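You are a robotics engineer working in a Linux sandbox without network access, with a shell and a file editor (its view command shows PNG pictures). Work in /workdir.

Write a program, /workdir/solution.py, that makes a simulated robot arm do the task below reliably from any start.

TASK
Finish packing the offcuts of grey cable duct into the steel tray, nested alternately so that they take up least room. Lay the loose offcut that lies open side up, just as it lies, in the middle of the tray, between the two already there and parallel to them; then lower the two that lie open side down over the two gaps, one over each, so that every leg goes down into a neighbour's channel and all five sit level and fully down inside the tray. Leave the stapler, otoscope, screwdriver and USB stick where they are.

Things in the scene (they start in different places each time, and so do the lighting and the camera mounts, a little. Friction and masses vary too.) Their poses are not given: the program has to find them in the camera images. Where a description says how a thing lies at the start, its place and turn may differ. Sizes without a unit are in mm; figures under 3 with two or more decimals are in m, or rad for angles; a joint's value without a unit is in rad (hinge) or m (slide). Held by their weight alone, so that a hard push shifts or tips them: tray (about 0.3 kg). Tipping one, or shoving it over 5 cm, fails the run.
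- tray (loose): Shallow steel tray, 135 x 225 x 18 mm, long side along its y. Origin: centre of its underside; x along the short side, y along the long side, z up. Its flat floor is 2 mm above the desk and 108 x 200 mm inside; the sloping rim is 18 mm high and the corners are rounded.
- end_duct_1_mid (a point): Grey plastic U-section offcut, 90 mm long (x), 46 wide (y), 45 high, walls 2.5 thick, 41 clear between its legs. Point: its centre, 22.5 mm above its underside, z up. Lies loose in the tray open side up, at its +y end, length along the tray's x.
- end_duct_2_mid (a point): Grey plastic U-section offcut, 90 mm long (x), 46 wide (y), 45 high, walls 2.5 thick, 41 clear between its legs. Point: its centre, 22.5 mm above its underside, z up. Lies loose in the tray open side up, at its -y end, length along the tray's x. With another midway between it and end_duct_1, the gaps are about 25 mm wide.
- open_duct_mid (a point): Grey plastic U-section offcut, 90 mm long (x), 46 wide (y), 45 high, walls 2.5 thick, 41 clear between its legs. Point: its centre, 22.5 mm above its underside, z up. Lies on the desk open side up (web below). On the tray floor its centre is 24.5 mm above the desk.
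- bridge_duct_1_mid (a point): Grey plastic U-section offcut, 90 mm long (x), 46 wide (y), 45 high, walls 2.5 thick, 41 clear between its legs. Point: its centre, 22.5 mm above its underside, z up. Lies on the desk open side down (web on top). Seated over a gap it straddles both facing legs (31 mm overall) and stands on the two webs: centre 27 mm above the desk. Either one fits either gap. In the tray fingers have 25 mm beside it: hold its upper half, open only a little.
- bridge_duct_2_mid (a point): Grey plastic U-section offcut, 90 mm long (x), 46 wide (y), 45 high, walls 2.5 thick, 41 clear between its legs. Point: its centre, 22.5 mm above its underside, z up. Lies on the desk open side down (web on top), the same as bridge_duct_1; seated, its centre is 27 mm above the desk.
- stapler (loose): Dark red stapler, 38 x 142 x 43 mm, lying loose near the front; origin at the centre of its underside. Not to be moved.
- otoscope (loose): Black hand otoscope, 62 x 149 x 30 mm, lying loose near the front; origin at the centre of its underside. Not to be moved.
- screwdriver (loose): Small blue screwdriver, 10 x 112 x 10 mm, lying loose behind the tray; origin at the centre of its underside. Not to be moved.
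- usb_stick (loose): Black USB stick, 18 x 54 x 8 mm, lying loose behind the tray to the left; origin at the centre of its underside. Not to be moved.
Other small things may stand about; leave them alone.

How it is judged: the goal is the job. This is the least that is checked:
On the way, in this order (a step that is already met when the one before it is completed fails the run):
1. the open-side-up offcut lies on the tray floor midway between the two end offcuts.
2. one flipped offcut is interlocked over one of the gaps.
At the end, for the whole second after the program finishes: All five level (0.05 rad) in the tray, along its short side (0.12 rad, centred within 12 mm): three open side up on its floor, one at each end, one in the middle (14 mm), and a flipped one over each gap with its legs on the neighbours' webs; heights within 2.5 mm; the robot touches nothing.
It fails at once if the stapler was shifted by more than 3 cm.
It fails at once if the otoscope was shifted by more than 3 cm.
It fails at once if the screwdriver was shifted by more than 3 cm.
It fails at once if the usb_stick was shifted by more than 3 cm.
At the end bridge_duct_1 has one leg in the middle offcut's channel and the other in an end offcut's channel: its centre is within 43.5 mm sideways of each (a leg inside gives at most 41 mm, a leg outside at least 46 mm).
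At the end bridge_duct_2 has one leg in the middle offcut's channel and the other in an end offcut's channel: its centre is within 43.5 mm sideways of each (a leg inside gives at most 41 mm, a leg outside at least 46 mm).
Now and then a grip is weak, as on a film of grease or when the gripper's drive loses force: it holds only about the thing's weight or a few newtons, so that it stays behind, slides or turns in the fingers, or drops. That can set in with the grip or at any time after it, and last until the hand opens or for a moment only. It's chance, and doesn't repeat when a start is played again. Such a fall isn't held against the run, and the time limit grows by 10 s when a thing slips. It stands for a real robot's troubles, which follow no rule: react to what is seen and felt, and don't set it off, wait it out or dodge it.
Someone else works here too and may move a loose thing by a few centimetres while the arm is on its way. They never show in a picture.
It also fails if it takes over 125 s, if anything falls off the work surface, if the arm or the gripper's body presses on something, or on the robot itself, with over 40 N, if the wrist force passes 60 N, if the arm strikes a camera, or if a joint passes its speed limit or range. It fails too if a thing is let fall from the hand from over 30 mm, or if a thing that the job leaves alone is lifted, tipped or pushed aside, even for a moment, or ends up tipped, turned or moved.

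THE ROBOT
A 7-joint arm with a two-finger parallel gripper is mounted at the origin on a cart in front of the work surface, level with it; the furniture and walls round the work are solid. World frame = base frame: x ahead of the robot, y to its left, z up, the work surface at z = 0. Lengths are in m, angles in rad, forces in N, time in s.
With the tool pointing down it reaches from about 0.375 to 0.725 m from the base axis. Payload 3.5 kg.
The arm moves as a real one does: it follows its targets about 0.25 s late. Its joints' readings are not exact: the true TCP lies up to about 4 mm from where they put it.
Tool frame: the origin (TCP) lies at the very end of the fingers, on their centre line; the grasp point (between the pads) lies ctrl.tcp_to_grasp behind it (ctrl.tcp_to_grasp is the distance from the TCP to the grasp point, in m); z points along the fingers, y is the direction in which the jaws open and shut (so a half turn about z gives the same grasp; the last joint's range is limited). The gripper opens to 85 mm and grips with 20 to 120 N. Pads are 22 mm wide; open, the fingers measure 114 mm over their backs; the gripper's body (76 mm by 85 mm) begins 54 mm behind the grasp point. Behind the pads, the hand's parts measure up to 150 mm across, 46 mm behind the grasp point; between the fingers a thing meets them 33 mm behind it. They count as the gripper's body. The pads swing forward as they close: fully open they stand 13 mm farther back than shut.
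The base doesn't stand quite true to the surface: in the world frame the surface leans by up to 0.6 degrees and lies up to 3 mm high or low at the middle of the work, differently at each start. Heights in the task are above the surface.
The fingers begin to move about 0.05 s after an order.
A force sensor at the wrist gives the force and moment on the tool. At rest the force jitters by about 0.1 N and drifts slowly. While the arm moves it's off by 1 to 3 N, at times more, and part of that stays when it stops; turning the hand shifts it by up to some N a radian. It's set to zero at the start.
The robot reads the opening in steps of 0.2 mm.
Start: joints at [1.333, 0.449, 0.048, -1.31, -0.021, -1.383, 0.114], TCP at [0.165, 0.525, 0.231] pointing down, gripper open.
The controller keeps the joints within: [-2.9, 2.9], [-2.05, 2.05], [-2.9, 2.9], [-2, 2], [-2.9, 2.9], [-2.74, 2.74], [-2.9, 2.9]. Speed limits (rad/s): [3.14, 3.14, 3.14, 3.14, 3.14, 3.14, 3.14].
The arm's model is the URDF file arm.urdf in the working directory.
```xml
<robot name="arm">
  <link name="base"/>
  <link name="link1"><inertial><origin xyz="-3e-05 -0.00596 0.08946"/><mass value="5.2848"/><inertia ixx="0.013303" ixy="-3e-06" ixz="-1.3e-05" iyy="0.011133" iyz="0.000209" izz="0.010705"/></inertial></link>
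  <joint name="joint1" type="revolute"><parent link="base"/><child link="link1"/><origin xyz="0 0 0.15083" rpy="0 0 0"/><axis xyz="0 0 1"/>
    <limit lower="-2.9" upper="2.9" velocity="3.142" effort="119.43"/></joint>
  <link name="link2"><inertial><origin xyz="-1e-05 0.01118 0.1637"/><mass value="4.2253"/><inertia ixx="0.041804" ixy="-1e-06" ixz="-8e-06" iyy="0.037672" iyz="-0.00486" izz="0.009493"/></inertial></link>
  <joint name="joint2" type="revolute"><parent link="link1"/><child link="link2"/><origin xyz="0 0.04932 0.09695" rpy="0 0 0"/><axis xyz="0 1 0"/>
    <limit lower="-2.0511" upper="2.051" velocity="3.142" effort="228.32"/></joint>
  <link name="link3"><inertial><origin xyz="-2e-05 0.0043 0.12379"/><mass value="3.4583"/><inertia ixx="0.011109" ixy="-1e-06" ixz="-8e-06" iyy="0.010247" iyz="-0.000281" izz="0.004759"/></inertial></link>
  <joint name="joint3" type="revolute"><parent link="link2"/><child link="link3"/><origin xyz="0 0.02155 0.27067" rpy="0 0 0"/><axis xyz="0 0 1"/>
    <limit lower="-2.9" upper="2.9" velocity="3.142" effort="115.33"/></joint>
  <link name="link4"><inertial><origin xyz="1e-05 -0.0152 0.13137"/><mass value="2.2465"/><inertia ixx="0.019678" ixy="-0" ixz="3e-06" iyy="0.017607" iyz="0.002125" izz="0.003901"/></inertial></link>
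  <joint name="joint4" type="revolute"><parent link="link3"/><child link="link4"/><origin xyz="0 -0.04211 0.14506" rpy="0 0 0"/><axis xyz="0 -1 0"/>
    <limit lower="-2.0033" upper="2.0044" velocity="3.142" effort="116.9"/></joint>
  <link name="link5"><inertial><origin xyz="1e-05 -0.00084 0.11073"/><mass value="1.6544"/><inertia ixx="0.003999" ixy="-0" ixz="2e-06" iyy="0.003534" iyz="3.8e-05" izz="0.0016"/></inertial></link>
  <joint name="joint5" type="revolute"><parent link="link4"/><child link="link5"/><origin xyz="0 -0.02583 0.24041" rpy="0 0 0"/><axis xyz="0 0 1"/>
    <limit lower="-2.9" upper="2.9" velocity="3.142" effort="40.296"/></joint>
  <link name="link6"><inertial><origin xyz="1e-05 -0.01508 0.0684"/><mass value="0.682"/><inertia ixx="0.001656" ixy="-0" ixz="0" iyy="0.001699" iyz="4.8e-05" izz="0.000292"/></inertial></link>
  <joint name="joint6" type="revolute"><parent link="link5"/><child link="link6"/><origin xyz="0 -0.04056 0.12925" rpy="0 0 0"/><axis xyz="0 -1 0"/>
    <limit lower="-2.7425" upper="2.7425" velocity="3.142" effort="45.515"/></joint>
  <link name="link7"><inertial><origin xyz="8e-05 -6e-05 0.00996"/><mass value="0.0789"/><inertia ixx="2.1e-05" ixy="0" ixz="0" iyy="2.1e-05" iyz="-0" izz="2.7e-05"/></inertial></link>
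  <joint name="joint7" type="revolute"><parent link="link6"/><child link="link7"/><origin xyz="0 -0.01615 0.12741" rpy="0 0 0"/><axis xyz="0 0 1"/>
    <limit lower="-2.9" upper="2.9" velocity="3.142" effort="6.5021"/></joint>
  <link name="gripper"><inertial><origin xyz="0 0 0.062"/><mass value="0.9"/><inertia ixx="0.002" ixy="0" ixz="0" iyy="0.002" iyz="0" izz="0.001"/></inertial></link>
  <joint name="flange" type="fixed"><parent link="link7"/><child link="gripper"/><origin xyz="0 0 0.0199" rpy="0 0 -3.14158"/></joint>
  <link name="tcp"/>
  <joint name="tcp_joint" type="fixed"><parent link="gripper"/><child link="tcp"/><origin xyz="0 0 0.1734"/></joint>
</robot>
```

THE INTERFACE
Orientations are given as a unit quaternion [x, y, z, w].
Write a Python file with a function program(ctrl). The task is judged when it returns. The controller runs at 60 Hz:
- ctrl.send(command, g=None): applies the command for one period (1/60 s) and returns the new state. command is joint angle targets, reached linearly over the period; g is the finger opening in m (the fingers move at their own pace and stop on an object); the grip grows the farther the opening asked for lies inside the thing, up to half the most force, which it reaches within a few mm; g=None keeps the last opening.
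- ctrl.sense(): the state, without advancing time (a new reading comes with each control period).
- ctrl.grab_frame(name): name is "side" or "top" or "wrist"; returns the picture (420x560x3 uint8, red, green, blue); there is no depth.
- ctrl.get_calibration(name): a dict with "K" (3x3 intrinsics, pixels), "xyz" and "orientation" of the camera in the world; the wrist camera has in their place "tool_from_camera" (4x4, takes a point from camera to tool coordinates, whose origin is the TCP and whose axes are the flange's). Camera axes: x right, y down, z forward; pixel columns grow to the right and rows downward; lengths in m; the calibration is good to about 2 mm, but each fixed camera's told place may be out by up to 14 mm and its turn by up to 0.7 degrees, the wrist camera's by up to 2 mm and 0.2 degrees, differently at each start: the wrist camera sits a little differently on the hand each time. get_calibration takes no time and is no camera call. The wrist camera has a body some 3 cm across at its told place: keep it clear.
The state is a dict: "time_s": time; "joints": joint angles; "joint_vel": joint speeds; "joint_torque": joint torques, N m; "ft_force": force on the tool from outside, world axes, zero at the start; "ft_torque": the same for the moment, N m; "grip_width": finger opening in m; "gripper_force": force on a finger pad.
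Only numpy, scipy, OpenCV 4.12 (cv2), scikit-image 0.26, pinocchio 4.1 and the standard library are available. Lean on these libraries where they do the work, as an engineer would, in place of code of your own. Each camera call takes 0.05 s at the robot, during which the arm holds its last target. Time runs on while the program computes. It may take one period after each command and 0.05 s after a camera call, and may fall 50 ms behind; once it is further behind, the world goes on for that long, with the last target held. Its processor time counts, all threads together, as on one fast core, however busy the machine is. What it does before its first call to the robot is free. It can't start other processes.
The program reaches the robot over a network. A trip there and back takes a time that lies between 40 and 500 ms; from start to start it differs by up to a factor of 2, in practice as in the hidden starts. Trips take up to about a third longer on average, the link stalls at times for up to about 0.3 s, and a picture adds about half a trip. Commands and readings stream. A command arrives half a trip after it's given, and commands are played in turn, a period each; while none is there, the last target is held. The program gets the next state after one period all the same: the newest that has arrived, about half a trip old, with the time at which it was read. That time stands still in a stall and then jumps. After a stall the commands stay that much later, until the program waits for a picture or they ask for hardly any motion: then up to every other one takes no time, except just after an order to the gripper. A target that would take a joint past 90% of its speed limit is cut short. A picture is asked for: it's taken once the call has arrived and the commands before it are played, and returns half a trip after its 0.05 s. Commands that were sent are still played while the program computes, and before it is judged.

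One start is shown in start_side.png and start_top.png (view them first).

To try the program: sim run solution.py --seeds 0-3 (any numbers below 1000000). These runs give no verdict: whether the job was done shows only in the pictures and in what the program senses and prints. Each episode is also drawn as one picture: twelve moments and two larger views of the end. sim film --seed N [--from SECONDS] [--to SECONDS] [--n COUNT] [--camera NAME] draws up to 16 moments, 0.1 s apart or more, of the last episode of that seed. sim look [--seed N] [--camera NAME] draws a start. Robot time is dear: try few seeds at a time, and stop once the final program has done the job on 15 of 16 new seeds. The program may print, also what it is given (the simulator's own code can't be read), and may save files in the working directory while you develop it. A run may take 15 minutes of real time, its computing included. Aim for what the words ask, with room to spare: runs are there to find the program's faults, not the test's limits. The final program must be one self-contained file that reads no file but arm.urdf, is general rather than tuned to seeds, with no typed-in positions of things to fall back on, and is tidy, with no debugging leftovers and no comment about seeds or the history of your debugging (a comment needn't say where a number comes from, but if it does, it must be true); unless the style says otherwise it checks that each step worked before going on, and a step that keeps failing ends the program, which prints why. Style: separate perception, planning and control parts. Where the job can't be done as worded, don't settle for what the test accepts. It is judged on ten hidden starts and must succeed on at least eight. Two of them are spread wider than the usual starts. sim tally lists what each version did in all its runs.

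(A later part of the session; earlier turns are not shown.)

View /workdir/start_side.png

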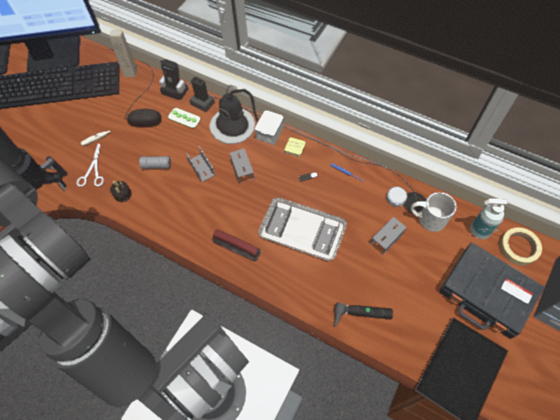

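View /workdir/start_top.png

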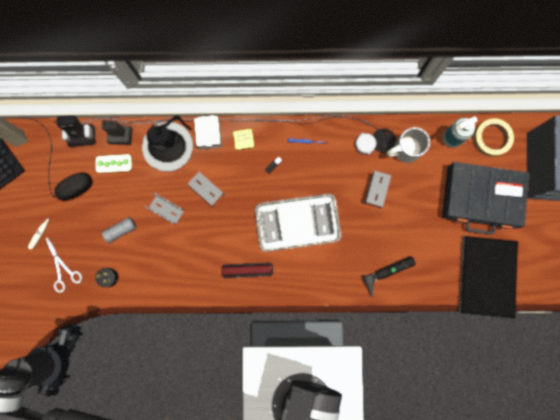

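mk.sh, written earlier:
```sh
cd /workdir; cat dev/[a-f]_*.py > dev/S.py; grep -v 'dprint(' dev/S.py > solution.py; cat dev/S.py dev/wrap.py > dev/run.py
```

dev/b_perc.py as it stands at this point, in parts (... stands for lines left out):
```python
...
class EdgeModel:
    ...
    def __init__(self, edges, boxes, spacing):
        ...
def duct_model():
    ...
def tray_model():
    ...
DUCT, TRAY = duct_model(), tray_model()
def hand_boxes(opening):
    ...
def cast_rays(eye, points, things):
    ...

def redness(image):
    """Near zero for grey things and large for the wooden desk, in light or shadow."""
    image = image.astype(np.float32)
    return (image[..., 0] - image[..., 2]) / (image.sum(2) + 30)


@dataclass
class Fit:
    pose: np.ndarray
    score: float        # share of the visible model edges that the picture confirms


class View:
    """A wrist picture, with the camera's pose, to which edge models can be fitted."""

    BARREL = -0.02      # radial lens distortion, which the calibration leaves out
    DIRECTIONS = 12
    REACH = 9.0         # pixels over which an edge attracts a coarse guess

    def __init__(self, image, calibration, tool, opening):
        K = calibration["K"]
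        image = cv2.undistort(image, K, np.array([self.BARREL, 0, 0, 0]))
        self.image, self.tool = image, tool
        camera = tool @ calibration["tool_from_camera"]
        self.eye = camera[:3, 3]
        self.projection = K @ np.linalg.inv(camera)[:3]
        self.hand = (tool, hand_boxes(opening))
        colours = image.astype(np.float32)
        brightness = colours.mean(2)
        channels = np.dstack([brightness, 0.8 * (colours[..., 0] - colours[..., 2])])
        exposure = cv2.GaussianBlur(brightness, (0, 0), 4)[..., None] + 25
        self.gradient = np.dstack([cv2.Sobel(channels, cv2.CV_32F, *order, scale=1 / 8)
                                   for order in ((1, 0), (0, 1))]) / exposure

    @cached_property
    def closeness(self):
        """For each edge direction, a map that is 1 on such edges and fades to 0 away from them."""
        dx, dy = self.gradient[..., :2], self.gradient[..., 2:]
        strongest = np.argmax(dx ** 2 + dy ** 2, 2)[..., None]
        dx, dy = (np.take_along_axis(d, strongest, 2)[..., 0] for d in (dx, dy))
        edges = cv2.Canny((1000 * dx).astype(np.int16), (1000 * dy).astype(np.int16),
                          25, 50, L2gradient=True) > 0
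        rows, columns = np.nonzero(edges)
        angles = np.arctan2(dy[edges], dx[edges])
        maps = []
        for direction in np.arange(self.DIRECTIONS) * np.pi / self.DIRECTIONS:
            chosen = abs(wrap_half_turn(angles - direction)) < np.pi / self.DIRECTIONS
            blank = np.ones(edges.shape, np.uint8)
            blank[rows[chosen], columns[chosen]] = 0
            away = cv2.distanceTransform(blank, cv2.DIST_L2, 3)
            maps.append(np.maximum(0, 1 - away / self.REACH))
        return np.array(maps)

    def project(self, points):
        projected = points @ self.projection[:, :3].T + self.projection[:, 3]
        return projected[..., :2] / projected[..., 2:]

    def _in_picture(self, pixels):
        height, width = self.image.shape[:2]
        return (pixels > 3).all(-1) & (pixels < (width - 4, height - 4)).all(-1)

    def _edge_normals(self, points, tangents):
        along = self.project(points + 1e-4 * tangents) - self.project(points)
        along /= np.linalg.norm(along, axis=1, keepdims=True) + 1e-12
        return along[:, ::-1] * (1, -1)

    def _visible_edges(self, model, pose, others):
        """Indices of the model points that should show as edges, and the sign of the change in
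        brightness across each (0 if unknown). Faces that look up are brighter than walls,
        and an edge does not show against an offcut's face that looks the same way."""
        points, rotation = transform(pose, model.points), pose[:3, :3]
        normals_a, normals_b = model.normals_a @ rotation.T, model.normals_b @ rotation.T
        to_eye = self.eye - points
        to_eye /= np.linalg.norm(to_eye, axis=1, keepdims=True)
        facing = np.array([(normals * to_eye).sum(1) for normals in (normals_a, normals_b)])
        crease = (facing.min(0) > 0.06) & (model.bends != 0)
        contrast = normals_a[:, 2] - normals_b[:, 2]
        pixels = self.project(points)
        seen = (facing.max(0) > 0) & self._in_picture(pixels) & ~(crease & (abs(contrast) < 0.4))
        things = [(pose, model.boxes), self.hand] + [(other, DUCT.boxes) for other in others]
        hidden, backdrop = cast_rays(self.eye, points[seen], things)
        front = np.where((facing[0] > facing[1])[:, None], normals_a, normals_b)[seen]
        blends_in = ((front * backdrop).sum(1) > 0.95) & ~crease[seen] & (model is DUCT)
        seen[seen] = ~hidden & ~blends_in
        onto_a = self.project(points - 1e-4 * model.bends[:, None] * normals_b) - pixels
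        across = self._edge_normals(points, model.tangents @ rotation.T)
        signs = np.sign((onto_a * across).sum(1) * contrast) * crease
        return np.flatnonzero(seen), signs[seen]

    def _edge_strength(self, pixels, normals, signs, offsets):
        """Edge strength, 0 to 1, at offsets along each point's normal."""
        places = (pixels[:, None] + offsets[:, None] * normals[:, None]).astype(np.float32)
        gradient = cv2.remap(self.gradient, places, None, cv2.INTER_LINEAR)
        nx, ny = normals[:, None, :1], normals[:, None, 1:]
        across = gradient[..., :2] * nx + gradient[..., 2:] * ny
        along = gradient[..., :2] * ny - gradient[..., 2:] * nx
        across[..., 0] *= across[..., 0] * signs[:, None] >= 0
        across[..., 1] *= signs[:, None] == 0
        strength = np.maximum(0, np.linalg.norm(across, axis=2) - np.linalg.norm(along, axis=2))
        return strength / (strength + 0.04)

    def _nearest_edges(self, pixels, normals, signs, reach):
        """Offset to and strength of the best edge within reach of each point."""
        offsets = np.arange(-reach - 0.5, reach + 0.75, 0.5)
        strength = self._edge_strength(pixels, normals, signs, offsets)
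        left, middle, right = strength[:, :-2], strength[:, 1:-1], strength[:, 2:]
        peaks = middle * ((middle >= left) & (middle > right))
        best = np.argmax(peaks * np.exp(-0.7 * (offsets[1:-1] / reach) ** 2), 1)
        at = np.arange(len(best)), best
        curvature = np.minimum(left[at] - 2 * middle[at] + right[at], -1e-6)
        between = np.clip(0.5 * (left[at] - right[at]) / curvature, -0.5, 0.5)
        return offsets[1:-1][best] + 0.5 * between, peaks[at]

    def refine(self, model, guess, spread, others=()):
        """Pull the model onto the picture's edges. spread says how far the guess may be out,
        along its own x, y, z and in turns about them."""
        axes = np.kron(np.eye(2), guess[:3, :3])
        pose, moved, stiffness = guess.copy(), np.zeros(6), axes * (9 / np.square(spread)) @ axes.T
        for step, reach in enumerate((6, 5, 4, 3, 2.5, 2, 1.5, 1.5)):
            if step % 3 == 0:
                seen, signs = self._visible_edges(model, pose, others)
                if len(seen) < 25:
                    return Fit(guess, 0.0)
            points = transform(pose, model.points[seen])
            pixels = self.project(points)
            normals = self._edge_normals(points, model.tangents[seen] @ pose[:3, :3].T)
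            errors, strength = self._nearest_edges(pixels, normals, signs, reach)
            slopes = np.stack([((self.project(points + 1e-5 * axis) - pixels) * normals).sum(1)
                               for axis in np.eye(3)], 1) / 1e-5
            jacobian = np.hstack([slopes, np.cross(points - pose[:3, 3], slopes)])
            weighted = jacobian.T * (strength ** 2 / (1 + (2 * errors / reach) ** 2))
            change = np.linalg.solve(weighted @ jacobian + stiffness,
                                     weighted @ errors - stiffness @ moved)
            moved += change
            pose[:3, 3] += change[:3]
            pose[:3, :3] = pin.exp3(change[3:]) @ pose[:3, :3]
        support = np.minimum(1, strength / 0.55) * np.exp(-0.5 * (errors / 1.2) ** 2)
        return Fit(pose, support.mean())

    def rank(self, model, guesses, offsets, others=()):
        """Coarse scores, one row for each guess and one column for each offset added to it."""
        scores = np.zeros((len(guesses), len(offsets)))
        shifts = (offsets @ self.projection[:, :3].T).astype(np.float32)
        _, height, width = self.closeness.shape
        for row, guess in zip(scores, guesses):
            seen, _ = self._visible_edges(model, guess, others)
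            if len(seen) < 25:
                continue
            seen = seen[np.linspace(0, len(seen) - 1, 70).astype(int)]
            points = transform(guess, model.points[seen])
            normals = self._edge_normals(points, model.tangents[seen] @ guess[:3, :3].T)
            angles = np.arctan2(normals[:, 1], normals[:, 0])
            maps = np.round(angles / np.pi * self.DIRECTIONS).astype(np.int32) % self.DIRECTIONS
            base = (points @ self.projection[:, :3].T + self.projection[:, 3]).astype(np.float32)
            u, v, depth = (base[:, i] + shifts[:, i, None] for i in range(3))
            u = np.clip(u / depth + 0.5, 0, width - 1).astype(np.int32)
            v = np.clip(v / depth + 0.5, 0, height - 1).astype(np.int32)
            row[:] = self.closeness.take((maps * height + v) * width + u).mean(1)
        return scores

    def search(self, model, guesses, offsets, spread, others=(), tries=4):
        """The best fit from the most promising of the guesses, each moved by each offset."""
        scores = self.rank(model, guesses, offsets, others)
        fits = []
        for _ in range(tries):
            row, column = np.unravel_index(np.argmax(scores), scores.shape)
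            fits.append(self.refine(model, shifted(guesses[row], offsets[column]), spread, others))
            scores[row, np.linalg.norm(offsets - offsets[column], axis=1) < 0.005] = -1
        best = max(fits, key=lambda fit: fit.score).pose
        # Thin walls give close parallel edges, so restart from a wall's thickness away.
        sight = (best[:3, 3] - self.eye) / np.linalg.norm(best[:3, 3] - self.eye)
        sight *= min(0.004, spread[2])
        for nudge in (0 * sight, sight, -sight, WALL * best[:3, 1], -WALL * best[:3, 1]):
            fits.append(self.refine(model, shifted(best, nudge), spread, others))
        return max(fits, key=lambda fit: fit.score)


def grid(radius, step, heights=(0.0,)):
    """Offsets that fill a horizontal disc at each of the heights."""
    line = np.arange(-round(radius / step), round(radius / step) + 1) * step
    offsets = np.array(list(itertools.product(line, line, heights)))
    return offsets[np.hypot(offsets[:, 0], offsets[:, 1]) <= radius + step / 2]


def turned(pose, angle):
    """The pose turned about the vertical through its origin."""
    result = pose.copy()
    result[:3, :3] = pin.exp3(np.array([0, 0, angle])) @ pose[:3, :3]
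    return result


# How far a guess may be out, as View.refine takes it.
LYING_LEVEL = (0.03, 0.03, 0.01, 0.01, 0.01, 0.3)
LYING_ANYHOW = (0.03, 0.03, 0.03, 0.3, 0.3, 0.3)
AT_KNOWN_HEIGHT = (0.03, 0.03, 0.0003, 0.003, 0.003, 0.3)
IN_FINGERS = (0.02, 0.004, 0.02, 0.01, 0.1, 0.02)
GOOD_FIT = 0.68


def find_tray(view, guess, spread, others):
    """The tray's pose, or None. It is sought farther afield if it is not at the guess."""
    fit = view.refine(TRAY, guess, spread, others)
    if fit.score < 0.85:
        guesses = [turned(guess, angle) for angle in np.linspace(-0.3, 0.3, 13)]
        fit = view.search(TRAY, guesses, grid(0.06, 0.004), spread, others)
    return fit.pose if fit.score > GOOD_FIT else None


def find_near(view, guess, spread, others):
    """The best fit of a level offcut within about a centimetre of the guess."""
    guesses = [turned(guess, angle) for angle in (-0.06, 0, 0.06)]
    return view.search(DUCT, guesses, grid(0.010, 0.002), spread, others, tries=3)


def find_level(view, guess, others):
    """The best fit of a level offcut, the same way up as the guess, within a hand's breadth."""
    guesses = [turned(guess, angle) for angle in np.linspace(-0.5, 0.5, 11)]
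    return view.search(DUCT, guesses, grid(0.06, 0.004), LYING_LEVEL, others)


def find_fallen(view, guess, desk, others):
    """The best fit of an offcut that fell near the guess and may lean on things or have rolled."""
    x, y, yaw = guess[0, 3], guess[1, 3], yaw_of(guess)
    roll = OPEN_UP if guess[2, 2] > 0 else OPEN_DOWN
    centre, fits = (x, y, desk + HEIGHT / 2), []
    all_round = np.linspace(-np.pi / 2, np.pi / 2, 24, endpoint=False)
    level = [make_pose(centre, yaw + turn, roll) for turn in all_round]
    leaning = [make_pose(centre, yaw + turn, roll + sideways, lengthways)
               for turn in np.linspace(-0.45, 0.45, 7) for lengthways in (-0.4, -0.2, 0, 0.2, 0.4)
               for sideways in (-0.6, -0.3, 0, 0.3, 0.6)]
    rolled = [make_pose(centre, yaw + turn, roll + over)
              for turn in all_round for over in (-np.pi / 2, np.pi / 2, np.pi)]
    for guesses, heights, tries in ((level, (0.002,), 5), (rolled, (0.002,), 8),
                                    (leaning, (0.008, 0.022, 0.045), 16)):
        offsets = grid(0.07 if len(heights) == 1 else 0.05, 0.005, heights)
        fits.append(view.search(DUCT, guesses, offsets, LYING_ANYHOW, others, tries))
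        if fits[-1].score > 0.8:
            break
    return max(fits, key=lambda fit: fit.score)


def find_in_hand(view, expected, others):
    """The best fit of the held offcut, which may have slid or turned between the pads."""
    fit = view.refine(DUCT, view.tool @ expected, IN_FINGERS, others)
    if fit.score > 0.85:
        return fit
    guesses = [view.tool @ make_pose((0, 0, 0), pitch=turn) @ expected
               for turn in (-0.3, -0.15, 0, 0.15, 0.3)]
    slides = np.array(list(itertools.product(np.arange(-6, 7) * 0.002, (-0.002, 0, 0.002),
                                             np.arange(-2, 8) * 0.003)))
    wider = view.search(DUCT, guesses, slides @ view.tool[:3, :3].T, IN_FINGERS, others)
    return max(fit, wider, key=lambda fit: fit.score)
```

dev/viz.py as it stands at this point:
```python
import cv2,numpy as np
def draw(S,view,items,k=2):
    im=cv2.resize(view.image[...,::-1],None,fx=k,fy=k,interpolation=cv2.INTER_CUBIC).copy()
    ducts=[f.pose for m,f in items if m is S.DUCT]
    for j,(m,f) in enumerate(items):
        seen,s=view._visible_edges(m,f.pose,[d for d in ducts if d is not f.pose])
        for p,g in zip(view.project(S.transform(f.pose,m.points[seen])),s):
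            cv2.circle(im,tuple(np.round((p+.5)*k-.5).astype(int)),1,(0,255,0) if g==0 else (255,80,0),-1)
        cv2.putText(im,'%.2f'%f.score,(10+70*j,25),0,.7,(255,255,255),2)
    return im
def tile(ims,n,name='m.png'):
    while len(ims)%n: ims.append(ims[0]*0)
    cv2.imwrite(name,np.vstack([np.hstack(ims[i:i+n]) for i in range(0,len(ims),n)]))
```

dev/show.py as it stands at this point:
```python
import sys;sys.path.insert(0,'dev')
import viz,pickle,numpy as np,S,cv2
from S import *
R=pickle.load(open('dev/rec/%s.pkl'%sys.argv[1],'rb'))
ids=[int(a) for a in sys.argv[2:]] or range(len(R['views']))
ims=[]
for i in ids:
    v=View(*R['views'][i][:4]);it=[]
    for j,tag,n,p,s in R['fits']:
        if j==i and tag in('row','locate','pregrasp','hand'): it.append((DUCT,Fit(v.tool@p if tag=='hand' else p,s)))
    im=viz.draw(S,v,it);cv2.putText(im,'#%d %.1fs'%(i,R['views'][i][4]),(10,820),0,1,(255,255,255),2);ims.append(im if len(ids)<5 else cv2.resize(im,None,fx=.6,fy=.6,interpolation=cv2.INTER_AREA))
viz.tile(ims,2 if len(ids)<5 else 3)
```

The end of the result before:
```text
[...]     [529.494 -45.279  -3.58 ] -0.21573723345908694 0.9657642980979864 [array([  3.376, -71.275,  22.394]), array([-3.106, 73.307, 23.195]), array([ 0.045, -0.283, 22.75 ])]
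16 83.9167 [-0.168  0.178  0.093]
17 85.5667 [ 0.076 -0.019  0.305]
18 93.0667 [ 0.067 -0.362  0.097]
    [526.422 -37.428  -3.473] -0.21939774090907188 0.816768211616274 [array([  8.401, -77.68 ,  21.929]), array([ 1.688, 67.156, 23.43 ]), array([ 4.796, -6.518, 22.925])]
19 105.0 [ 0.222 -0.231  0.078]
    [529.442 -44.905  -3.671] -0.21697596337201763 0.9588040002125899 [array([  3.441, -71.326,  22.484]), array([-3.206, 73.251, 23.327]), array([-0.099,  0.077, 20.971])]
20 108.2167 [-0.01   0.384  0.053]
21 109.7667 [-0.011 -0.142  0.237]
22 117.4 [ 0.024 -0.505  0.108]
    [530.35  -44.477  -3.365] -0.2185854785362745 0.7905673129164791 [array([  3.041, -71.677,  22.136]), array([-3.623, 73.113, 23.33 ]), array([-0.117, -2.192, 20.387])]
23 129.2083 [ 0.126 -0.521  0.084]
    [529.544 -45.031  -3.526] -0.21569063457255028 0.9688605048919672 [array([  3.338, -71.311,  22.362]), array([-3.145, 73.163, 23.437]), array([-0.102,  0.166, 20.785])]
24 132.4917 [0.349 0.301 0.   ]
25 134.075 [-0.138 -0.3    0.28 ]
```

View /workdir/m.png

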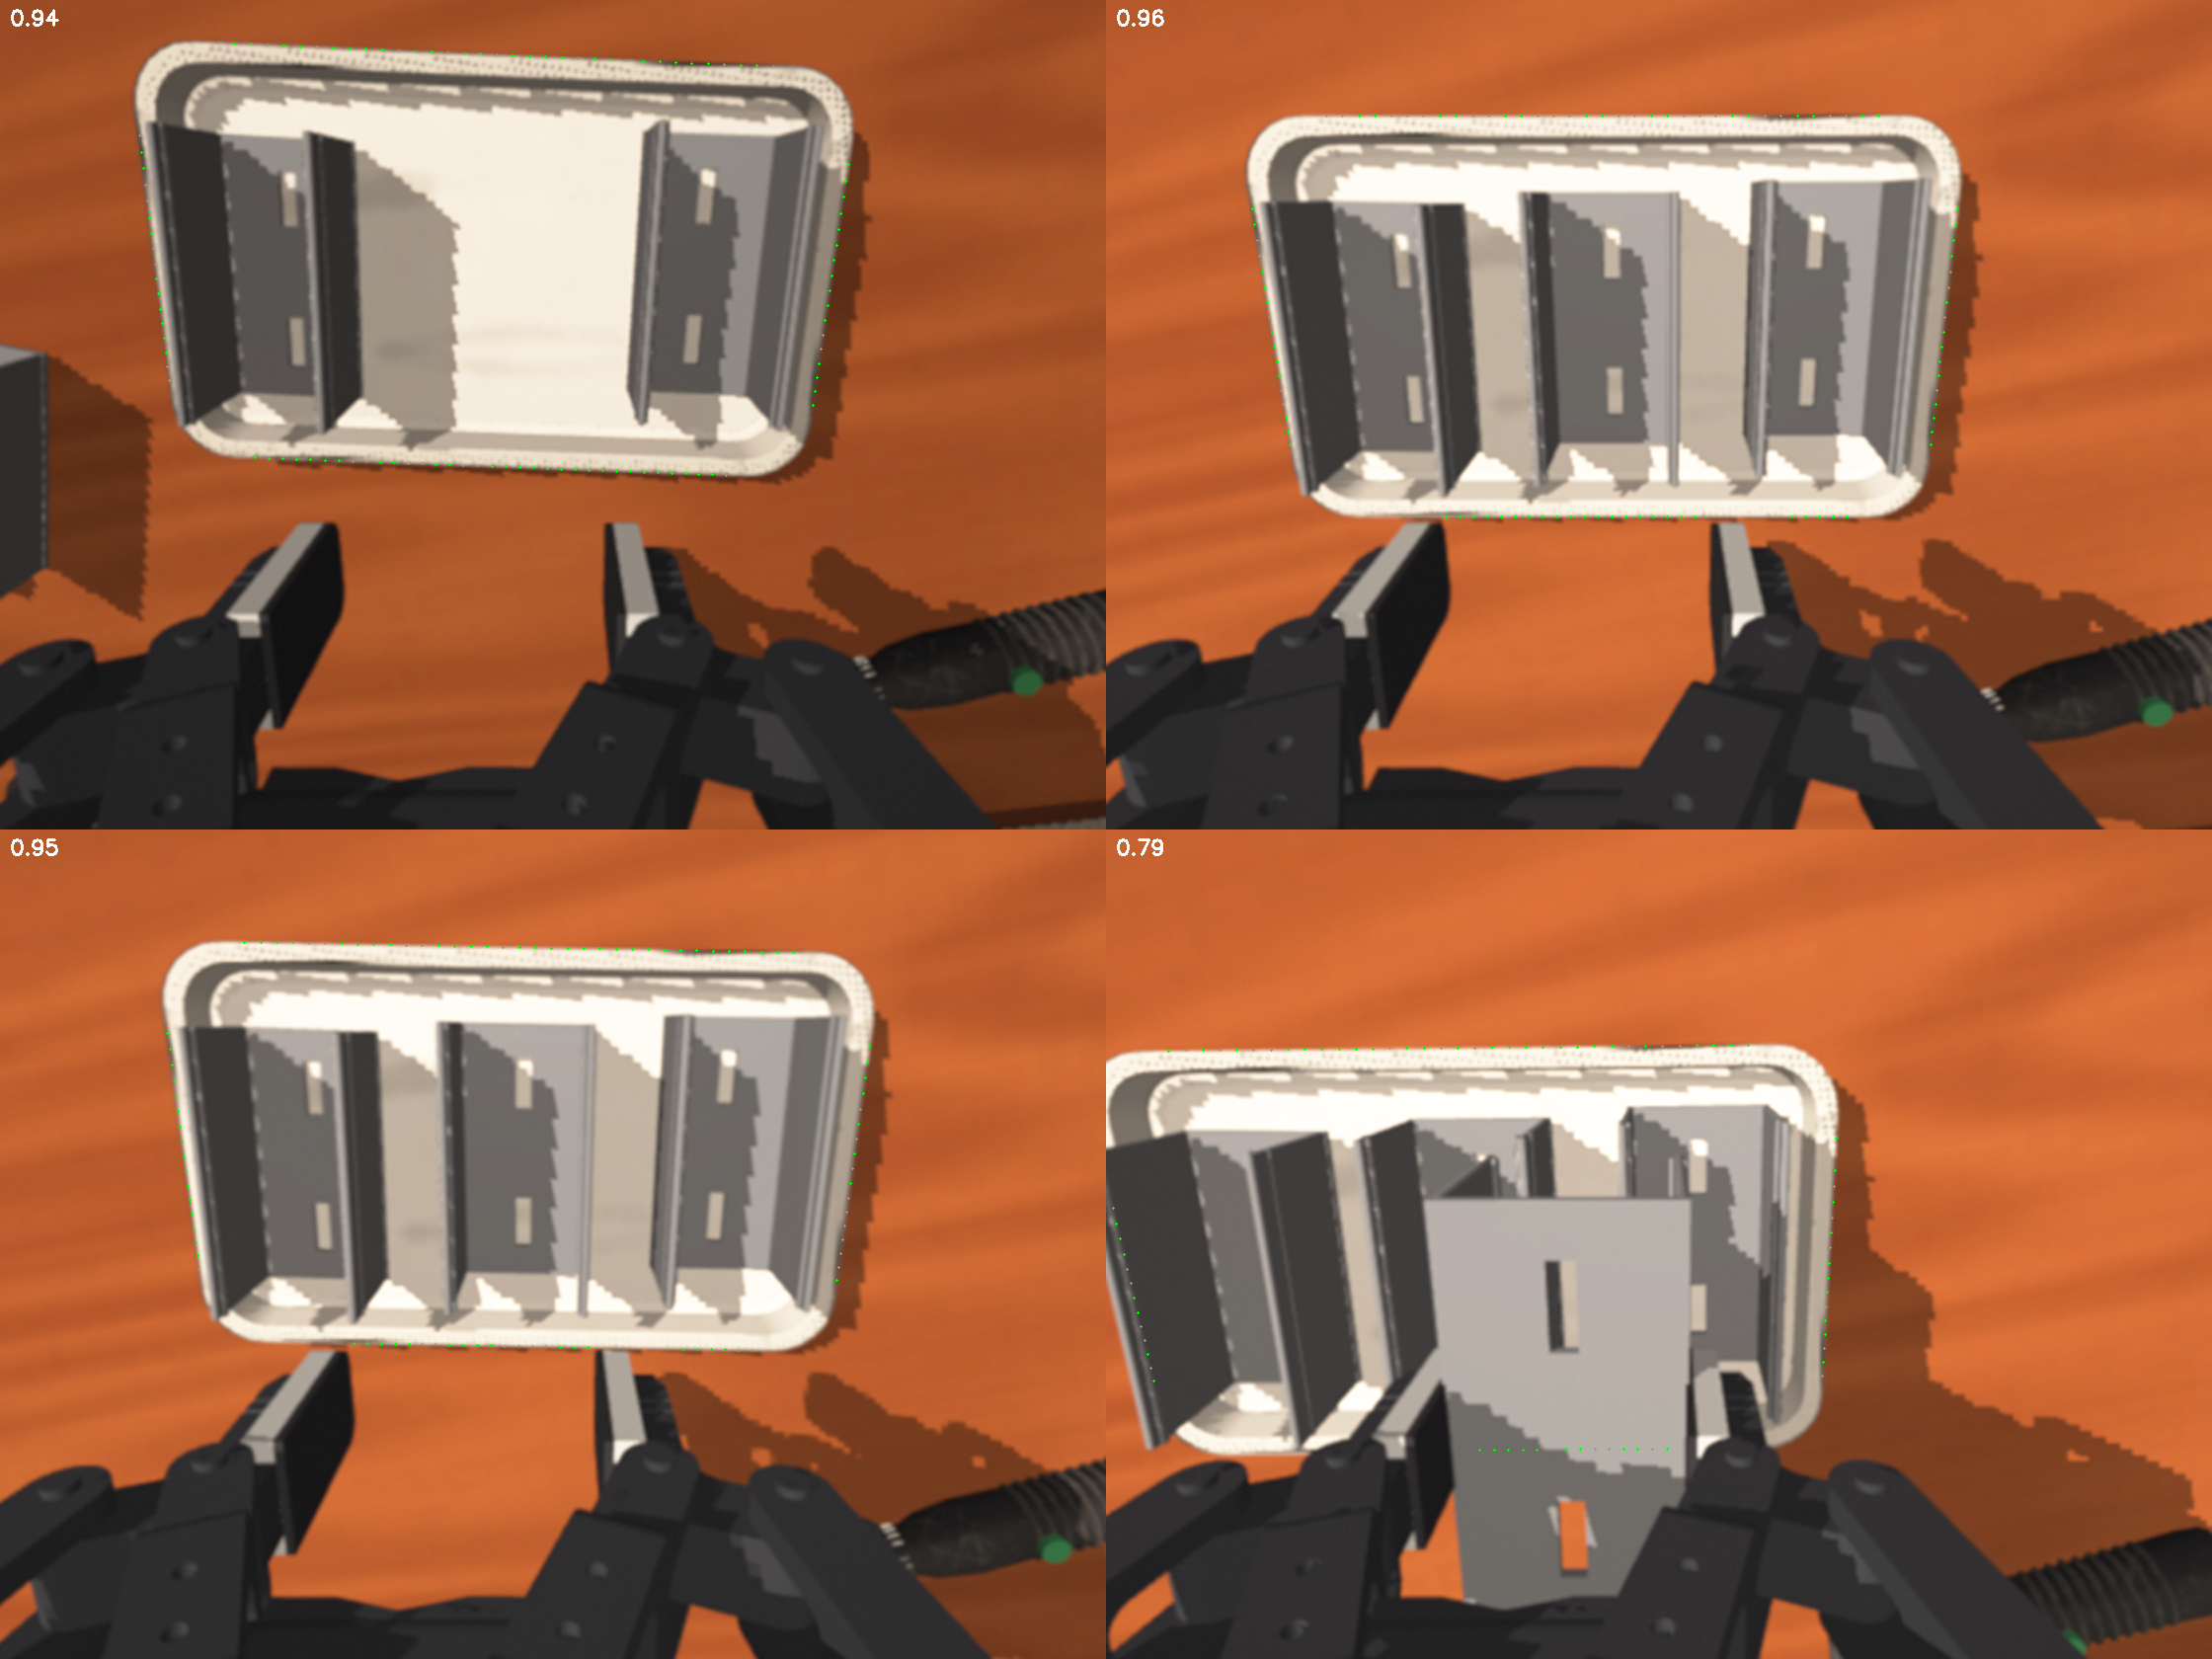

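```bash
cd /workdir; python - <<'E'
s=open('dev/b_perc.py').read()
s=s[:s.index("@dataclass\nclass Fit")]+'''@dataclass
class Fit:
    pose: np.ndarray
    score: float        # share of the visible model edges that the picture confirms


def best_of(*fits):
    return max(fits, key=lambda fit: fit.score)


def prefer(likely, unlikely):
    """The first fit, unless the second is clearly better."""
    return unlikely if unlikely.score > likely.score + 0.07 else likely


class EdgeMap:
    """The edges in two picture channels, of which the first is the brightness."""

    DIRECTIONS = 12
    REACH = 9.0         # pixels over which an edge attracts a coarse guess

    def __init__(self, channels, exposure):
        self.gradient = np.dstack([cv2.Sobel(channels, cv2.CV_32F, *order, scale=1 / 8)
                                   for order in ((1, 0), (0, 1))]) / exposure
        self.claimed = np.zeros(channels.shape[:2], np.uint8)   # by things that are known

    @cached_property
    def _closeness(self):
        """For each edge direction, a map that is 1 on such edges and fades to 0 away from them."""
        dx, dy = self.gradient[..., :2], self.gradient[..., 2:]
        strongest = np.argmax(dx ** 2 + dy ** 2, 2)[..., None]
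        dx, dy = (np.take_along_axis(d, strongest, 2)[..., 0] for d in (dx, dy))
        edges = cv2.Canny((1000 * dx).astype(np.int16), (1000 * dy).astype(np.int16),
                          20, 40, L2gradient=True) > 0
        rows, columns = np.nonzero(edges)
        angles = np.arctan2(dy[edges], dx[edges])
        worth = 1 - 0.6 * cv2.dilate(self.claimed, np.ones((3, 3))).astype(np.float32)
        maps = []
        for direction in np.arange(self.DIRECTIONS) * np.pi / self.DIRECTIONS:
            chosen = abs(wrap_half_turn(angles - direction)) < np.pi / self.DIRECTIONS
            blank = np.ones(edges.shape, np.uint8)
            blank[rows[chosen], columns[chosen]] = 0
            away = cv2.distanceTransform(blank, cv2.DIST_L2, 3)
            maps.append(np.maximum(0, 1 - away / self.REACH) * worth)
        return np.array(maps)

    def closeness(self, u, v, normals):
        """How close each pixel is to an edge with the given normal, from 0 to 1."""
        _, height, width = self._closeness.shape
        angles = np.arctan2(normals[:, 1], normals[:, 0])
        maps = np.round(angles / np.pi * self.DIRECTIONS).astype(np.int32) % self.DIRECTIONS
        u = np.clip(u + 0.5, 0, width - 1).astype(np.int32)
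        v = np.clip(v + 0.5, 0, height - 1).astype(np.int32)
        return self._closeness.take((maps * height + v) * width + u)

    def nearest(self, pixels, normals, signs, reach):
        """Offset to, and strength (0 to 1) of, the best edge within reach along each normal."""
        offsets = np.arange(-reach - 0.5, reach + 0.75, 0.5)
        places = (pixels[:, None] + offsets[:, None] * normals[:, None]).astype(np.float32)
        gradient = cv2.remap(self.gradient, places, None, cv2.INTER_LINEAR)
        nx, ny = normals[:, None, :1], normals[:, None, 1:]
        across = gradient[..., :2] * nx + gradient[..., 2:] * ny
        along = gradient[..., :2] * ny - gradient[..., 2:] * nx
        across[..., 0] *= across[..., 0] * signs[:, None] >= 0
        across[..., 1] *= signs[:, None] == 0
        strength = np.maximum(0, np.linalg.norm(across, axis=2) - np.linalg.norm(along, axis=2))
        strength /= strength + 0.025
        left, middle, right = strength[:, :-2], strength[:, 1:-1], strength[:, 2:]
        peaks = middle * ((middle >= left) & (middle > right))
        best = np.argmax(peaks * np.exp(-0.7 * (offsets[1:-1] / reach) ** 2), 1)
        at = np.arange(len(best)), best
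        curvature = np.minimum(left[at] - 2 * middle[at] + right[at], -1e-6)
        between = np.clip(0.5 * (left[at] - right[at]) / curvature, -0.5, 0.5)
        return offsets[1:-1][best] + 0.5 * between, peaks[at]


@dataclass
class Outline:
    """The points of an edge model that a camera should see."""
    indices: np.ndarray
    signs: np.ndarray       # of the change in brightness across the edge, 0 if unknown
    weights: np.ndarray
    faint: np.ndarray       # the edge may fail to show


class View:
    """A wrist picture, with the camera's pose, to which edge models can be fitted."""

    BARREL = -0.02      # radial lens distortion, which the calibration leaves out
    FEWEST_POINTS = 25

    def __init__(self, image, calibration, tool, opening):
        K = calibration["K"]
        self.image = cv2.undistort(image, K, np.array([self.BARREL, 0, 0, 0]))
        self.tool, self.hand = tool, (tool, hand_boxes(opening))
        camera = tool @ calibration["tool_from_camera"]
        self.eye = camera[:3, 3]
        self.projection = K @ np.linalg.inv(camera)[:3]
        colours = self.image.astype(np.float32)
        brightness = colours.mean(2)
        greyness = np.clip(0.35 - redness(self.image), 0, 0.22)
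        self.edges = {
            DUCT: EdgeMap(np.dstack([brightness, 0.8 * (colours[..., 0] - colours[..., 2])]),
                          cv2.GaussianBlur(brightness, (0, 0), 4)[..., None] + 25),
            TRAY: EdgeMap(np.dstack([greyness, 0 * greyness]), 0.5)}

    def project(self, points):
        projected = points @ self.projection[:, :3].T + self.projection[:, 3]
        return projected[..., :2] / projected[..., 2:]

    def _edge_normals(self, points, tangents):
        along = self.project(points + 1e-4 * tangents) - self.project(points)
        along /= np.linalg.norm(along, axis=1, keepdims=True) + 1e-12
        return along[:, ::-1] * (1, -1)

    def outline(self, model, pose, others):
        """Which of a model's points are in sight among other offcuts. Faces that look up are
        brighter than walls, and an edge is faint against a face that looks the same way."""
        points = transform(pose, model.points)
        tangents, normals_a, normals_b = (vectors @ pose[:3, :3].T for vectors in
                                          (model.tangents, model.normals_a, model.normals_b))
        to_eye = self.eye - points
        to_eye /= np.linalg.norm(to_eye, axis=1, keepdims=True)
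        facing = np.array([(normals * to_eye).sum(1) for normals in (normals_a, normals_b)])
        pixels = self.project(points)
        in_picture = (pixels > 3).all(1) & (pixels < np.array(self.image.shape[1::-1]) - 4).all(1)
        seen = np.flatnonzero((facing.max(0) > 0) & in_picture)
        things = [(pose, model.boxes), self.hand] + [(other, DUCT.boxes) for other in others]
        hidden, backdrop = cast_rays(self.eye, points[seen], things)
        seen, backdrop = seen[~hidden], backdrop[~hidden]

        crease = ((facing.min(0) > 0.06) & (model.bends != 0))[seen]
        contrast = (normals_a[:, 2] - normals_b[:, 2])[seen]
        front = np.where((facing[0] > facing[1])[:, None], normals_a, normals_b)[seen]
        faint = np.where(crease, abs(contrast) < 0.4, (front * backdrop).sum(1) > 0.95)
        onto_a = self.project(points - 1e-4 * model.bends[:, None] * normals_b) - pixels
        side = (onto_a * self._edge_normals(points, tangents)).sum(1)[seen]
        # Foreshortened edges count for less, and the slots, which tell the faces apart, for more.
        weights = (1.05 - (tangents * to_eye).sum(1) ** 2) * np.where(model.bends == 0, 1.5, 1)
        claimed = self.edges[model].claimed[tuple(pixels[seen, ::-1].round().astype(int).T)]
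        return Outline(seen, np.sign(side * contrast) * (crease & ~faint),
                       weights[seen] * (1 - 0.7 * claimed), faint & (model is DUCT))

    def claim(self, poses):
        """Let the edges of these known offcuts count for little in the fits that follow."""
        for pose in poses:
            seen = self.outline(DUCT, pose, poses).indices
            ends = [self.project(transform(pose, DUCT.points[seen] + step * DUCT.tangents[seen]))
                    for step in (-0.002, 0.002)]
            cv2.polylines(self.edges[DUCT].claimed, np.stack(ends, 1).round().astype(np.int32),
                          False, 1, 2)

    def refine(self, model, guess, spread, others=()):
        """Pull the model onto the picture's edges. spread says how far the guess may be out,
        along its own x, y, z and in turns about them."""
        axes = np.kron(np.eye(2), guess[:3, :3])
        pose, moved, stiffness = guess.copy(), np.zeros(6), axes * (9 / np.square(spread)) @ axes.T
        for step, reach in enumerate((5, 4, 3, 2.5, 2, 2, 1.5, 1.5)):
            if step % 3 == 0:
                outline = self.outline(model, pose, others)
                if np.sum(~outline.faint) < self.FEWEST_POINTS:
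                    return Fit(guess, 0.0)
            points = transform(pose, model.points[outline.indices])
            pixels = self.project(points)
            normals = self._edge_normals(points, model.tangents[outline.indices] @ pose[:3, :3].T)
            errors, strength = self.edges[model].nearest(pixels, normals, outline.signs, reach)
            slopes = np.stack([((self.project(points + 1e-5 * axis) - pixels) * normals).sum(1)
                               for axis in np.eye(3)], 1) / 1e-5
            jacobian = np.hstack([slopes, np.cross(points - pose[:3, 3], slopes)])
            weighted = jacobian.T * (outline.weights * strength ** 2 / (1 + (2 * errors / reach) ** 2))
            change = np.linalg.solve(weighted @ jacobian + stiffness,
                                     weighted @ errors - stiffness @ moved)
            moved += change
            pose[:3, 3] += change[:3]
            pose[:3, :3] = pin.exp3(change[3:]) @ pose[:3, :3]
        support = np.minimum(1, strength / 0.6) * np.exp(-0.5 * (errors / 1.2) ** 2)
        weights = outline.weights * np.where(outline.faint, 0.15 + 0.6 * support, 1)
        return Fit(pose, weights @ support / (weights.sum() + 3))

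    def rank(self, model, guesses, offsets, others):
        """Coarse scores, one row for each guess and one column for each offset added to it."""
        scores = np.zeros((len(guesses), len(offsets)))
        shifts = (offsets @ self.projection[:, :3].T).astype(np.float32)
        for row, guess in zip(scores, guesses):
            outline = self.outline(model, guess, others)
            if len(outline.indices) < self.FEWEST_POINTS:
                continue
            running = np.cumsum(outline.weights * np.where(outline.faint, 0.3, 1))
            chosen = outline.indices[np.searchsorted(running, np.linspace(0, running[-1], 70))]
            points = transform(guess, model.points[chosen])
            normals = self._edge_normals(points, model.tangents[chosen] @ guess[:3, :3].T)
            base = (points @ self.projection[:, :3].T + self.projection[:, 3]).astype(np.float32)
            u, v, depth = (base[:, i] + shifts[:, i, None] for i in range(3))
            row[:] = self.edges[model].closeness(u / depth, v / depth, normals).mean(1)
        return scores

    def search(self, model, guesses, offsets, spread, others, tries=4, possible=lambda pose: True):
        """The best possible fit from the most promising of the guesses, each moved by each offset."""
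        def fit_from(start):
            fit = self.refine(model, start, spread, others)
            return fit if possible(fit.pose) else Fit(fit.pose, fit.score / 2)

        scores = self.rank(model, guesses, offsets, others)
        fits = []
        for _ in range(tries):
            row, column = np.unravel_index(np.argmax(scores), scores.shape)
            fits.append(fit_from(shifted(guesses[row], offsets[column])))
            scores[row, np.linalg.norm(offsets - offsets[column], axis=1) < 0.007] = -1
        # Thin walls give close parallel edges, so restart from about a wall's thickness away.
        best = best_of(*fits)
        sight, sideways = best.pose[:3, 3] - self.eye, WALL * best.pose[:3, 1]
        sight *= min(0.004, spread[2]) / np.linalg.norm(sight)
        return best_of(best, *(fit_from(shifted(best.pose, nudge))
                               for nudge in (0 * sight, sight, -sight, sideways, -sideways)))


def grid(radius, step, heights=(0.0,)):
    """Offsets that fill a horizontal disc at each of the heights."""
    line = np.arange(-round(radius / step), round(radius / step) + 1) * step
    offsets = np.array(list(itertools.product(line, line, heights)))
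    return offsets[np.hypot(offsets[:, 0], offsets[:, 1]) <= radius + step / 2]


def turned(pose, angle):
    """The pose turned about the vertical through its origin."""
    result = pose.copy()
    result[:3, :3] = pin.exp3(np.array([0, 0, angle])) @ pose[:3, :3]
    return result


def walls_cross(a, b):
    """Whether two offcuts would pass through one another by more than a fit's error."""
    y, z = (WIDTH - WALL) / 2, (HEIGHT - WALL) / 2
    section = np.array([(-y, z - WALL), (-y, -z), (y, -z), (y, z - WALL)])
    section = np.vstack([np.linspace(*section[i:i + 2], 30) for i in range(3)])
    points = np.vstack([np.c_[np.full(len(section), x), section]
                        for x in np.linspace(-0.041, 0.041, 12)])
    points = transform(np.linalg.inv(b) @ a, points)[:, None]
    inside = (points > DUCT.boxes[:, 0] + 0.0005) & (points < DUCT.boxes[:, 1] - 0.0005)
    return inside.all(2).any(1).sum() > 5


# How far a guess may be out, as View.refine takes it.
LYING_LEVEL = (0.03, 0.03, 0.01, 0.01, 0.01, 0.3)
LYING_ANYHOW = (0.03, 0.03, 0.03, 0.3, 0.3, 0.3)
AT_KNOWN_HEIGHT = (0.03, 0.03, 0.0003, 0.003, 0.003, 0.3)
GRIPPED = (0.01, 0.004, 0.002, 0.001, 0.001, 0.001)
SLID = (0.02, 0.004, 0.02, 0.001, 0.1, 0.001)
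# The least scores for a thing that is sought, and for one that is found where it was expected.
GOOD_FIT, FAIR_FIT = 0.68, 0.5


def find_tray(view, guess, spread, others):
    """The best fit of the tray, which is sought farther afield if it is not at the guess."""
    fit = view.refine(TRAY, guess, spread, others)
    if fit.score > 0.85:
        return fit
    guesses = [turned(guess, angle) for angle in np.linspace(-0.3, 0.3, 13)]
    return prefer(fit, view.search(TRAY, guesses, grid(0.06, 0.004), spread, others))


def find_near(view, guess, spread, others):
    """The best fit of an offcut within about a centimetre of the guess."""
    guesses = [turned(guess, angle) for angle in (-0.06, 0, 0.06)]
    return best_of(view.refine(DUCT, guess, spread, others),
                   view.search(DUCT, guesses, grid(0.010, 0.002), spread, others, tries=3))


def find_level(view, guess, others):
    """The best fit of a level offcut, the same way up as the guess, within a hand's breadth."""
    guesses = [turned(guess, angle) for angle in np.linspace(-0.5, 0.5, 11)]
    return view.search(DUCT, guesses, grid(0.06, 0.004), LYING_LEVEL, others, tries=6,
                       possible=lambda pose: not any(walls_cross(pose, other) for other in others))


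def track(view, guess, spread, others):
    """The pose of an offcut that probably still lies at the guess, or None if it is not found."""
    fit = find_near(view, guess, spread, others)
    if fit.score < GOOD_FIT:
        moved = find_level(view, guess, others)
        fit = prefer(fit, moved) if moved.score > GOOD_FIT else fit
    dprint('track', 0, fit)
    return fit.pose if fit.score > FAIR_FIT else None


def find_fallen(view, guess, desk, others):
    """The best fit of an offcut that fell near the guess and may lean on things or have rolled."""
    def possible(pose):
        lowest = transform(pose, DUCT.points)[:, 2].min()
        return lowest > desk - 0.008 and not any(walls_cross(pose, other) for other in others)

    def search(attitudes, offsets, spread, tries):
        guesses = [make_pose((*guess[:2, 3], desk + HEIGHT / 2), yaw_of(guess) + turn, roll + over, pitch)
                   for turn, over, pitch in itertools.product(*attitudes)]
        return view.search(DUCT, guesses, offsets, spread, others, tries, possible)

    view.claim(others)
    roll = OPEN_UP if guess[2, 2] > 0 else OPEN_DOWN
    all_round = np.linspace(-np.pi / 2, np.pi / 2, 24, endpoint=False)
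    flat = grid(0.07, 0.004, [TRAY_FLOOR])
    fit = search((all_round, [0], [0]), flat, LYING_LEVEL, 8)
    if fit.score < 0.85:
        rolled = search((all_round, (-np.pi / 2, np.pi / 2, np.pi), [0]), flat, LYING_LEVEL, 10)
        leaning = search((np.linspace(-0.45, 0.45, 7), np.linspace(-0.75, 0.75, 7), np.linspace(-0.4, 0.4, 5)),
                         grid(0.045, 0.005, (0.008, 0.024, 0.045)), LYING_ANYHOW, 30)
        dprint('level', 0, fit); dprint('rolled', 0, rolled); dprint('leaning', 0, leaning)
        fit = prefer(fit, best_of(rolled, leaning))
    return fit


def find_in_hand(view, expected, others):
    """The best fit of the held offcut, which may have slid or turned between the pads."""
    fit = view.refine(DUCT, view.tool @ expected, GRIPPED, others)
    if fit.score > 0.88:
        return fit
    guesses = [view.tool @ make_pose((0, 0, 0), pitch=turn) @ expected
               for turn in np.linspace(-0.4, 0.4, 9)]
    slides = np.array(list(itertools.product(np.arange(-6, 7) * 0.002, (-0.002, 0, 0.002),
                                             np.arange(-3, 10) * 0.002)))
    return prefer(fit, view.search(DUCT, guesses, slides @ view.tool[:3, :3].T, SLID, others, tries=6))

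'''
open('dev/b_perc.py','w').write(s)
s=open('dev/viz.py').read()
s=s.replace("seen,s=view._visible_edges(m,f.pose,[d for d in ducts if d is not f.pose])","o=view.outline(m,f.pose,[d for d in ducts if d is not f.pose]);seen,s=o.indices,o.signs")
open('dev/viz.py','w').write(s)
E
sed -i 's/^from S import \*/S.dprint=lambda *a:None\nfrom S import */' dev/show.py dev/refit.py
sh dev/mk.sh; cat > dev/t7.py <<'E'
import sys;sys.path.insert(0,'dev')
import viz,pickle,numpy as np,S,cv2,time
S.dprint=lambda *a:None
from S import *
np.set_printoptions(precision=1,suppress=True,linewidth=200)
for name in sys.argv[1:]:
  R=pickle.load(open('dev/rec/%s.pkl'%name,'rb'));row={};tray=None;print(name)
  for i,V in enumerate(R['views'][:17]):
    F=[(tag,n,p) for j,tag,n,p,s in R['fits'] if j==i]
    if not any(t in('row','hand') for t,_,_ in F): continue
    v=View(*V[:4]);held=[];out='%2d'%i
    for t,n,p in F:
        if t=='row' and n not in row:
            row[n]=p if n in ENDS else headed(seat_for(n,tray,row),yaw_of(p))
    for t,n,p in F:
        if t=='hand':
            nom=make_pose((0,0,.0005),0,0 if p[2,2]>0 else np.pi)
            f=find_in_hand(v,nom,list(row.values()));held=[f.pose];h=np.linalg.inv(v.tool)@f.pose
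            g=v.refine(DUCT,v.tool@make_pose((0,0,.008))@nom,GRIPPED,list(row.values()))
            out+=' H%s p%.3f %.2f(%.2f)'%(h[:3,3]*1e3,h[2,0],f.score,g.score)
    if tray is None: tray=make_pose((row[2]+row[-2])[:3,3]/2-(0,0,.0245),yaw_of(row[2]))
    sp=AT_KNOWN_HEIGHT if held else LYING_LEVEL
    f=find_tray(v,tray,sp,held+list(row.values()));tray=f.pose;out+=' T%s %.2f'%(tray[:3,3]*1e3,f.score)
    for n in row:
        o=held+[p for k,p in row.items() if k!=n]
        f=find_near(v,row[n],AT_KNOWN_HEIGHT if n in GAPS else sp,o)
        d=find_near(v,row[n]@make_pose((0.0,.017,0),.2),sp,o)
        out+=' | %d %s %.2f(%.2f)'%(n,(f.pose-row[n])[:3,3]*1e3,f.score,d.score);row[n]=f.pose
    print(out)
E
python dev/t7.py 34380 32189 30283 33327
```

```text
34380
 0 T[460.6   8.4   2.4] 0.95 | -2 [0.1 0.2 0.6] 0.85(0.47) | 2 [ 0.1 -0.4  0.9] 0.87(0.33)
 3 H[0.6 0.6 1.8] p-0.000 0.74(0.48) T[460.4   8.5   2.3] 0.95 | -2 [-0.2 -0.1  0. ] 0.81(0.27) | 2 [-0.4 -0.   0. ] 0.75(0.26)
 4 T[460.3   8.5   2.5] 0.95 | -2 [-0.   0.1  0.4] 0.87(0.46) | 2 [0.3 0.1 0. ] 0.88(0.29) | 0 [ 0.6 -0.7  1. ] 0.81(0.36)
 7 H[0.  0.2 1.5] p0.000 0.77(0.59) T[460.7   9.6   2.5] 0.94 | -2 [0.3 0.8 0.3] 0.75(0.33) | 2 [0.2 0.9 0.3] 0.78(0.31) | 0 [ 0.1  0.7 -0.3] 0.72(0.30)
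 8 T[459.4   8.9   2.9] 0.95 | -2 [-1.3 -0.6 -0.5] 0.83(0.50) | 2 [-1.  -0.5  0.1] 0.86(0.32) | 0 [-1.3  0.  -1.1] 0.86(0.36) | -1 [-0.7  0.6 -0. ] 0.83(0.35)
32189
 0 T[544.9 -12.1  -0.9] 0.96 | -2 [-0.   0.1  0.1] 0.84(0.38) | 2 [ 0.3 -0.2  0.6] 0.71(0.41)
 3 H[1.  0.2 0.5] p0.000 0.68(0.59) T[545.1 -11.2  -0.9] 0.95 | -2 [ 0.1  0.7 -0.3] 0.79(0.44) | 2 [-0.7  1.   0. ] 0.77(0.32)
 4 T[544.1 -12.9  -0.1] 0.96 | -2 [-1.1 -1.6  0.1] 0.81(0.33) | 2 [-0.2 -1.3 -0.2] 0.72(0.23) | 0 [-0.2 -0.3 -1.6] 0.83(0.34)
 9 H[-0.2  0.3 -0.3] p-0.000 0.81(0.52) T[545.6 -11.   -0.1] 0.94 | -2 [ 1.   2.2 -0.3] 0.73(0.38) | 2 [1.2 1.5 0.3] 0.72(0.33) | 0 [1.  1.6 0.3] 0.71(0.34)
10 T[544.  -12.6  -0.1] 0.96 | -2 [-1.2 -1.6  0.5] 0.75(0.34) | 2 [-1.1 -1.2  0. ] 0.72(0.30) | 0 [-1.  -1.3  0.2] 0.81(0.35) | -1 [-1.4 -0.1 -0.3] 0.84(0.35)
13 H[0.2 0.4 0.1] p0.000 0.82(0.58) T[544.9 -12.2  -0.2] 0.92 | -2 [ 0.6  0.1 -0.3] 0.71(0.50) | 2 [0.2 0.  0.2] 0.74(0.29) | 0 [0.3 0.3 0.3] 0.69(0.32) | -1 [0.5 0.6 0. ] 0.85(0.27)
14 T[544.3 -11.3  -0.3] 0.96 | -2 [-0.2  0.9 -0.7] 0.76(0.58) | 2 [-0.1  1.9 -1.3] 0.61(0.58) | 0 [-0.3  0.7 -1.4] 0.90(0.32) | -1 [0.2 0.7 0. ] 0.89(0.28) | 1 [0.1 1.3 0.3] 0.86(0.55)
30283
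 0 T[529.9 -45.3  -1.9] 0.95 | -2 [0.2 0.3 1.2] 0.87(0.47) | 2 [ 0.1 -0.8  1.8] 0.82(0.26)
 5 H[-0.2  0.7  0.4] p0.000 0.79(0.62) T[530.2 -45.1  -2. ] 0.91 | -2 [-0.1  0.  -0.3] 0.80(0.25) | 2 [-0.4 -0.2 -0.3] 0.78(0.22)
 6 T[529.5 -44.7  -1.7] 0.96 | -2 [-0.5  0.7  0.8] 0.86(0.54) | 2 [-0.5  1.3 -0.3] 0.81(0.48) | 0 [-0.9 -0.5  1.3] 0.78(0.25)
 9 H[-0.3  0.6  0.5] p-0.000 0.77(0.58) T[529.9 -45.2  -1.8] 0.93 | -2 [ 0.3 -0.6 -0.2] 0.79(0.43) | 2 [ 0.5 -0.6 -0. ] 0.62(0.27) | 0 [0.7 0.  0.3] 0.70(0.29)
10 T[528.2 -48.6  -1.6] 0.96 | -2 [-2.7 -3.4 -0.4] 0.87(0.34) | 2 [-0.8 -3.5 -0.8] 0.76(0.21) | 0 [-2.  -4.  -0.9] 0.76(0.24)
13 H[-0.   0.7  0.5] p-0.000 0.81(0.61) T[530.6 -44.7  -1.6] 0.94 | -2 [2.9 3.9 0.3] 0.76(0.41) | 2 [1.6 4.  0. ] 0.79(0.79) | 0 [ 2.3  3.8 -0. ] 0.62(0.30)
14 H[-0.1  0.6  0.5] p-0.000 0.81(0.60) T[530.9 -44.1  -1.6] 0.95 | -2 [0.6 0.5 0. ] 0.74(0.30) | 2 [0.1 0.5 0.3] 0.81(0.36) | 0 [ 0.3  0.5 -0. ] 0.57(0.35)
15 T[529.7 -45.3  -2.3] 0.95 | -2 [-1.1 -1.  -0.2] 0.86(0.31) | 2 [-0.9 -0.6 -1.1] 0.77(0.30) | 0 [-1.1 -0.6 -0.2] 0.79(0.24)
33327
 0 T[436.4 -10.3   3.1] 0.96 | -2 [-0.   0.  -0.2] 0.87(0.31) | 2 [-0.1 -0.3  0.4] 0.75(0.40)
 3 H[0.  0.3 0.1] p-0.000 0.68(0.46) T[436. -10.   3.] 0.94 | -2 [-0.1  0.2  0.3] 0.80(0.24) | 2 [-0.9  0.2 -0. ] 0.72(0.21)
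 4 T[435.1 -10.6   2.7] 0.96 | -2 [-0.4 -0.5 -0.2] 0.85(0.26) | 2 [-1.1 -0.6 -0.6] 0.79(0.27)
 7 H[-0.8  0.1  0.4] p0.000 0.70(0.51) T[435.4 -10.5   2.7] 0.96 | -2 [0.2 0.  0.3] 0.81(0.24) | 2 [ 0.2 -0.   0.3] 0.68(0.22)
 8 T[436.   -9.7   3.5] 0.96 | -2 [ 0.1  0.8 -0.1] 0.85(0.38) | 2 [1.3 0.9 0.4] 0.81(0.41) | 0 [ 0.2 -0.4  0.2] 0.83(0.23)
11 H[-0.3  0.2  0.3] p0.000 0.74(0.45) T[436.3 -10.2   3.4] 0.92 | -2 [ 0.2 -0.5  0.3] 0.65(0.37) | 2 [-0.2 -0.6  0.3] 0.73(0.26) | 0 [ 0.1 -0.5  0. ] 0.79(0.30)
12 T[436.  -10.    3.5] 0.96 | -2 [-0.2  0.1 -0.4] 0.85(0.35) | 2 [ 0.1  1.4 -2. ] 0.80(0.20) | 0 [-0.2 -0.1 -0.6] 0.87(0.28) | 1 [ 0.6 -0.4  0. ] 0.89(0.46)
```

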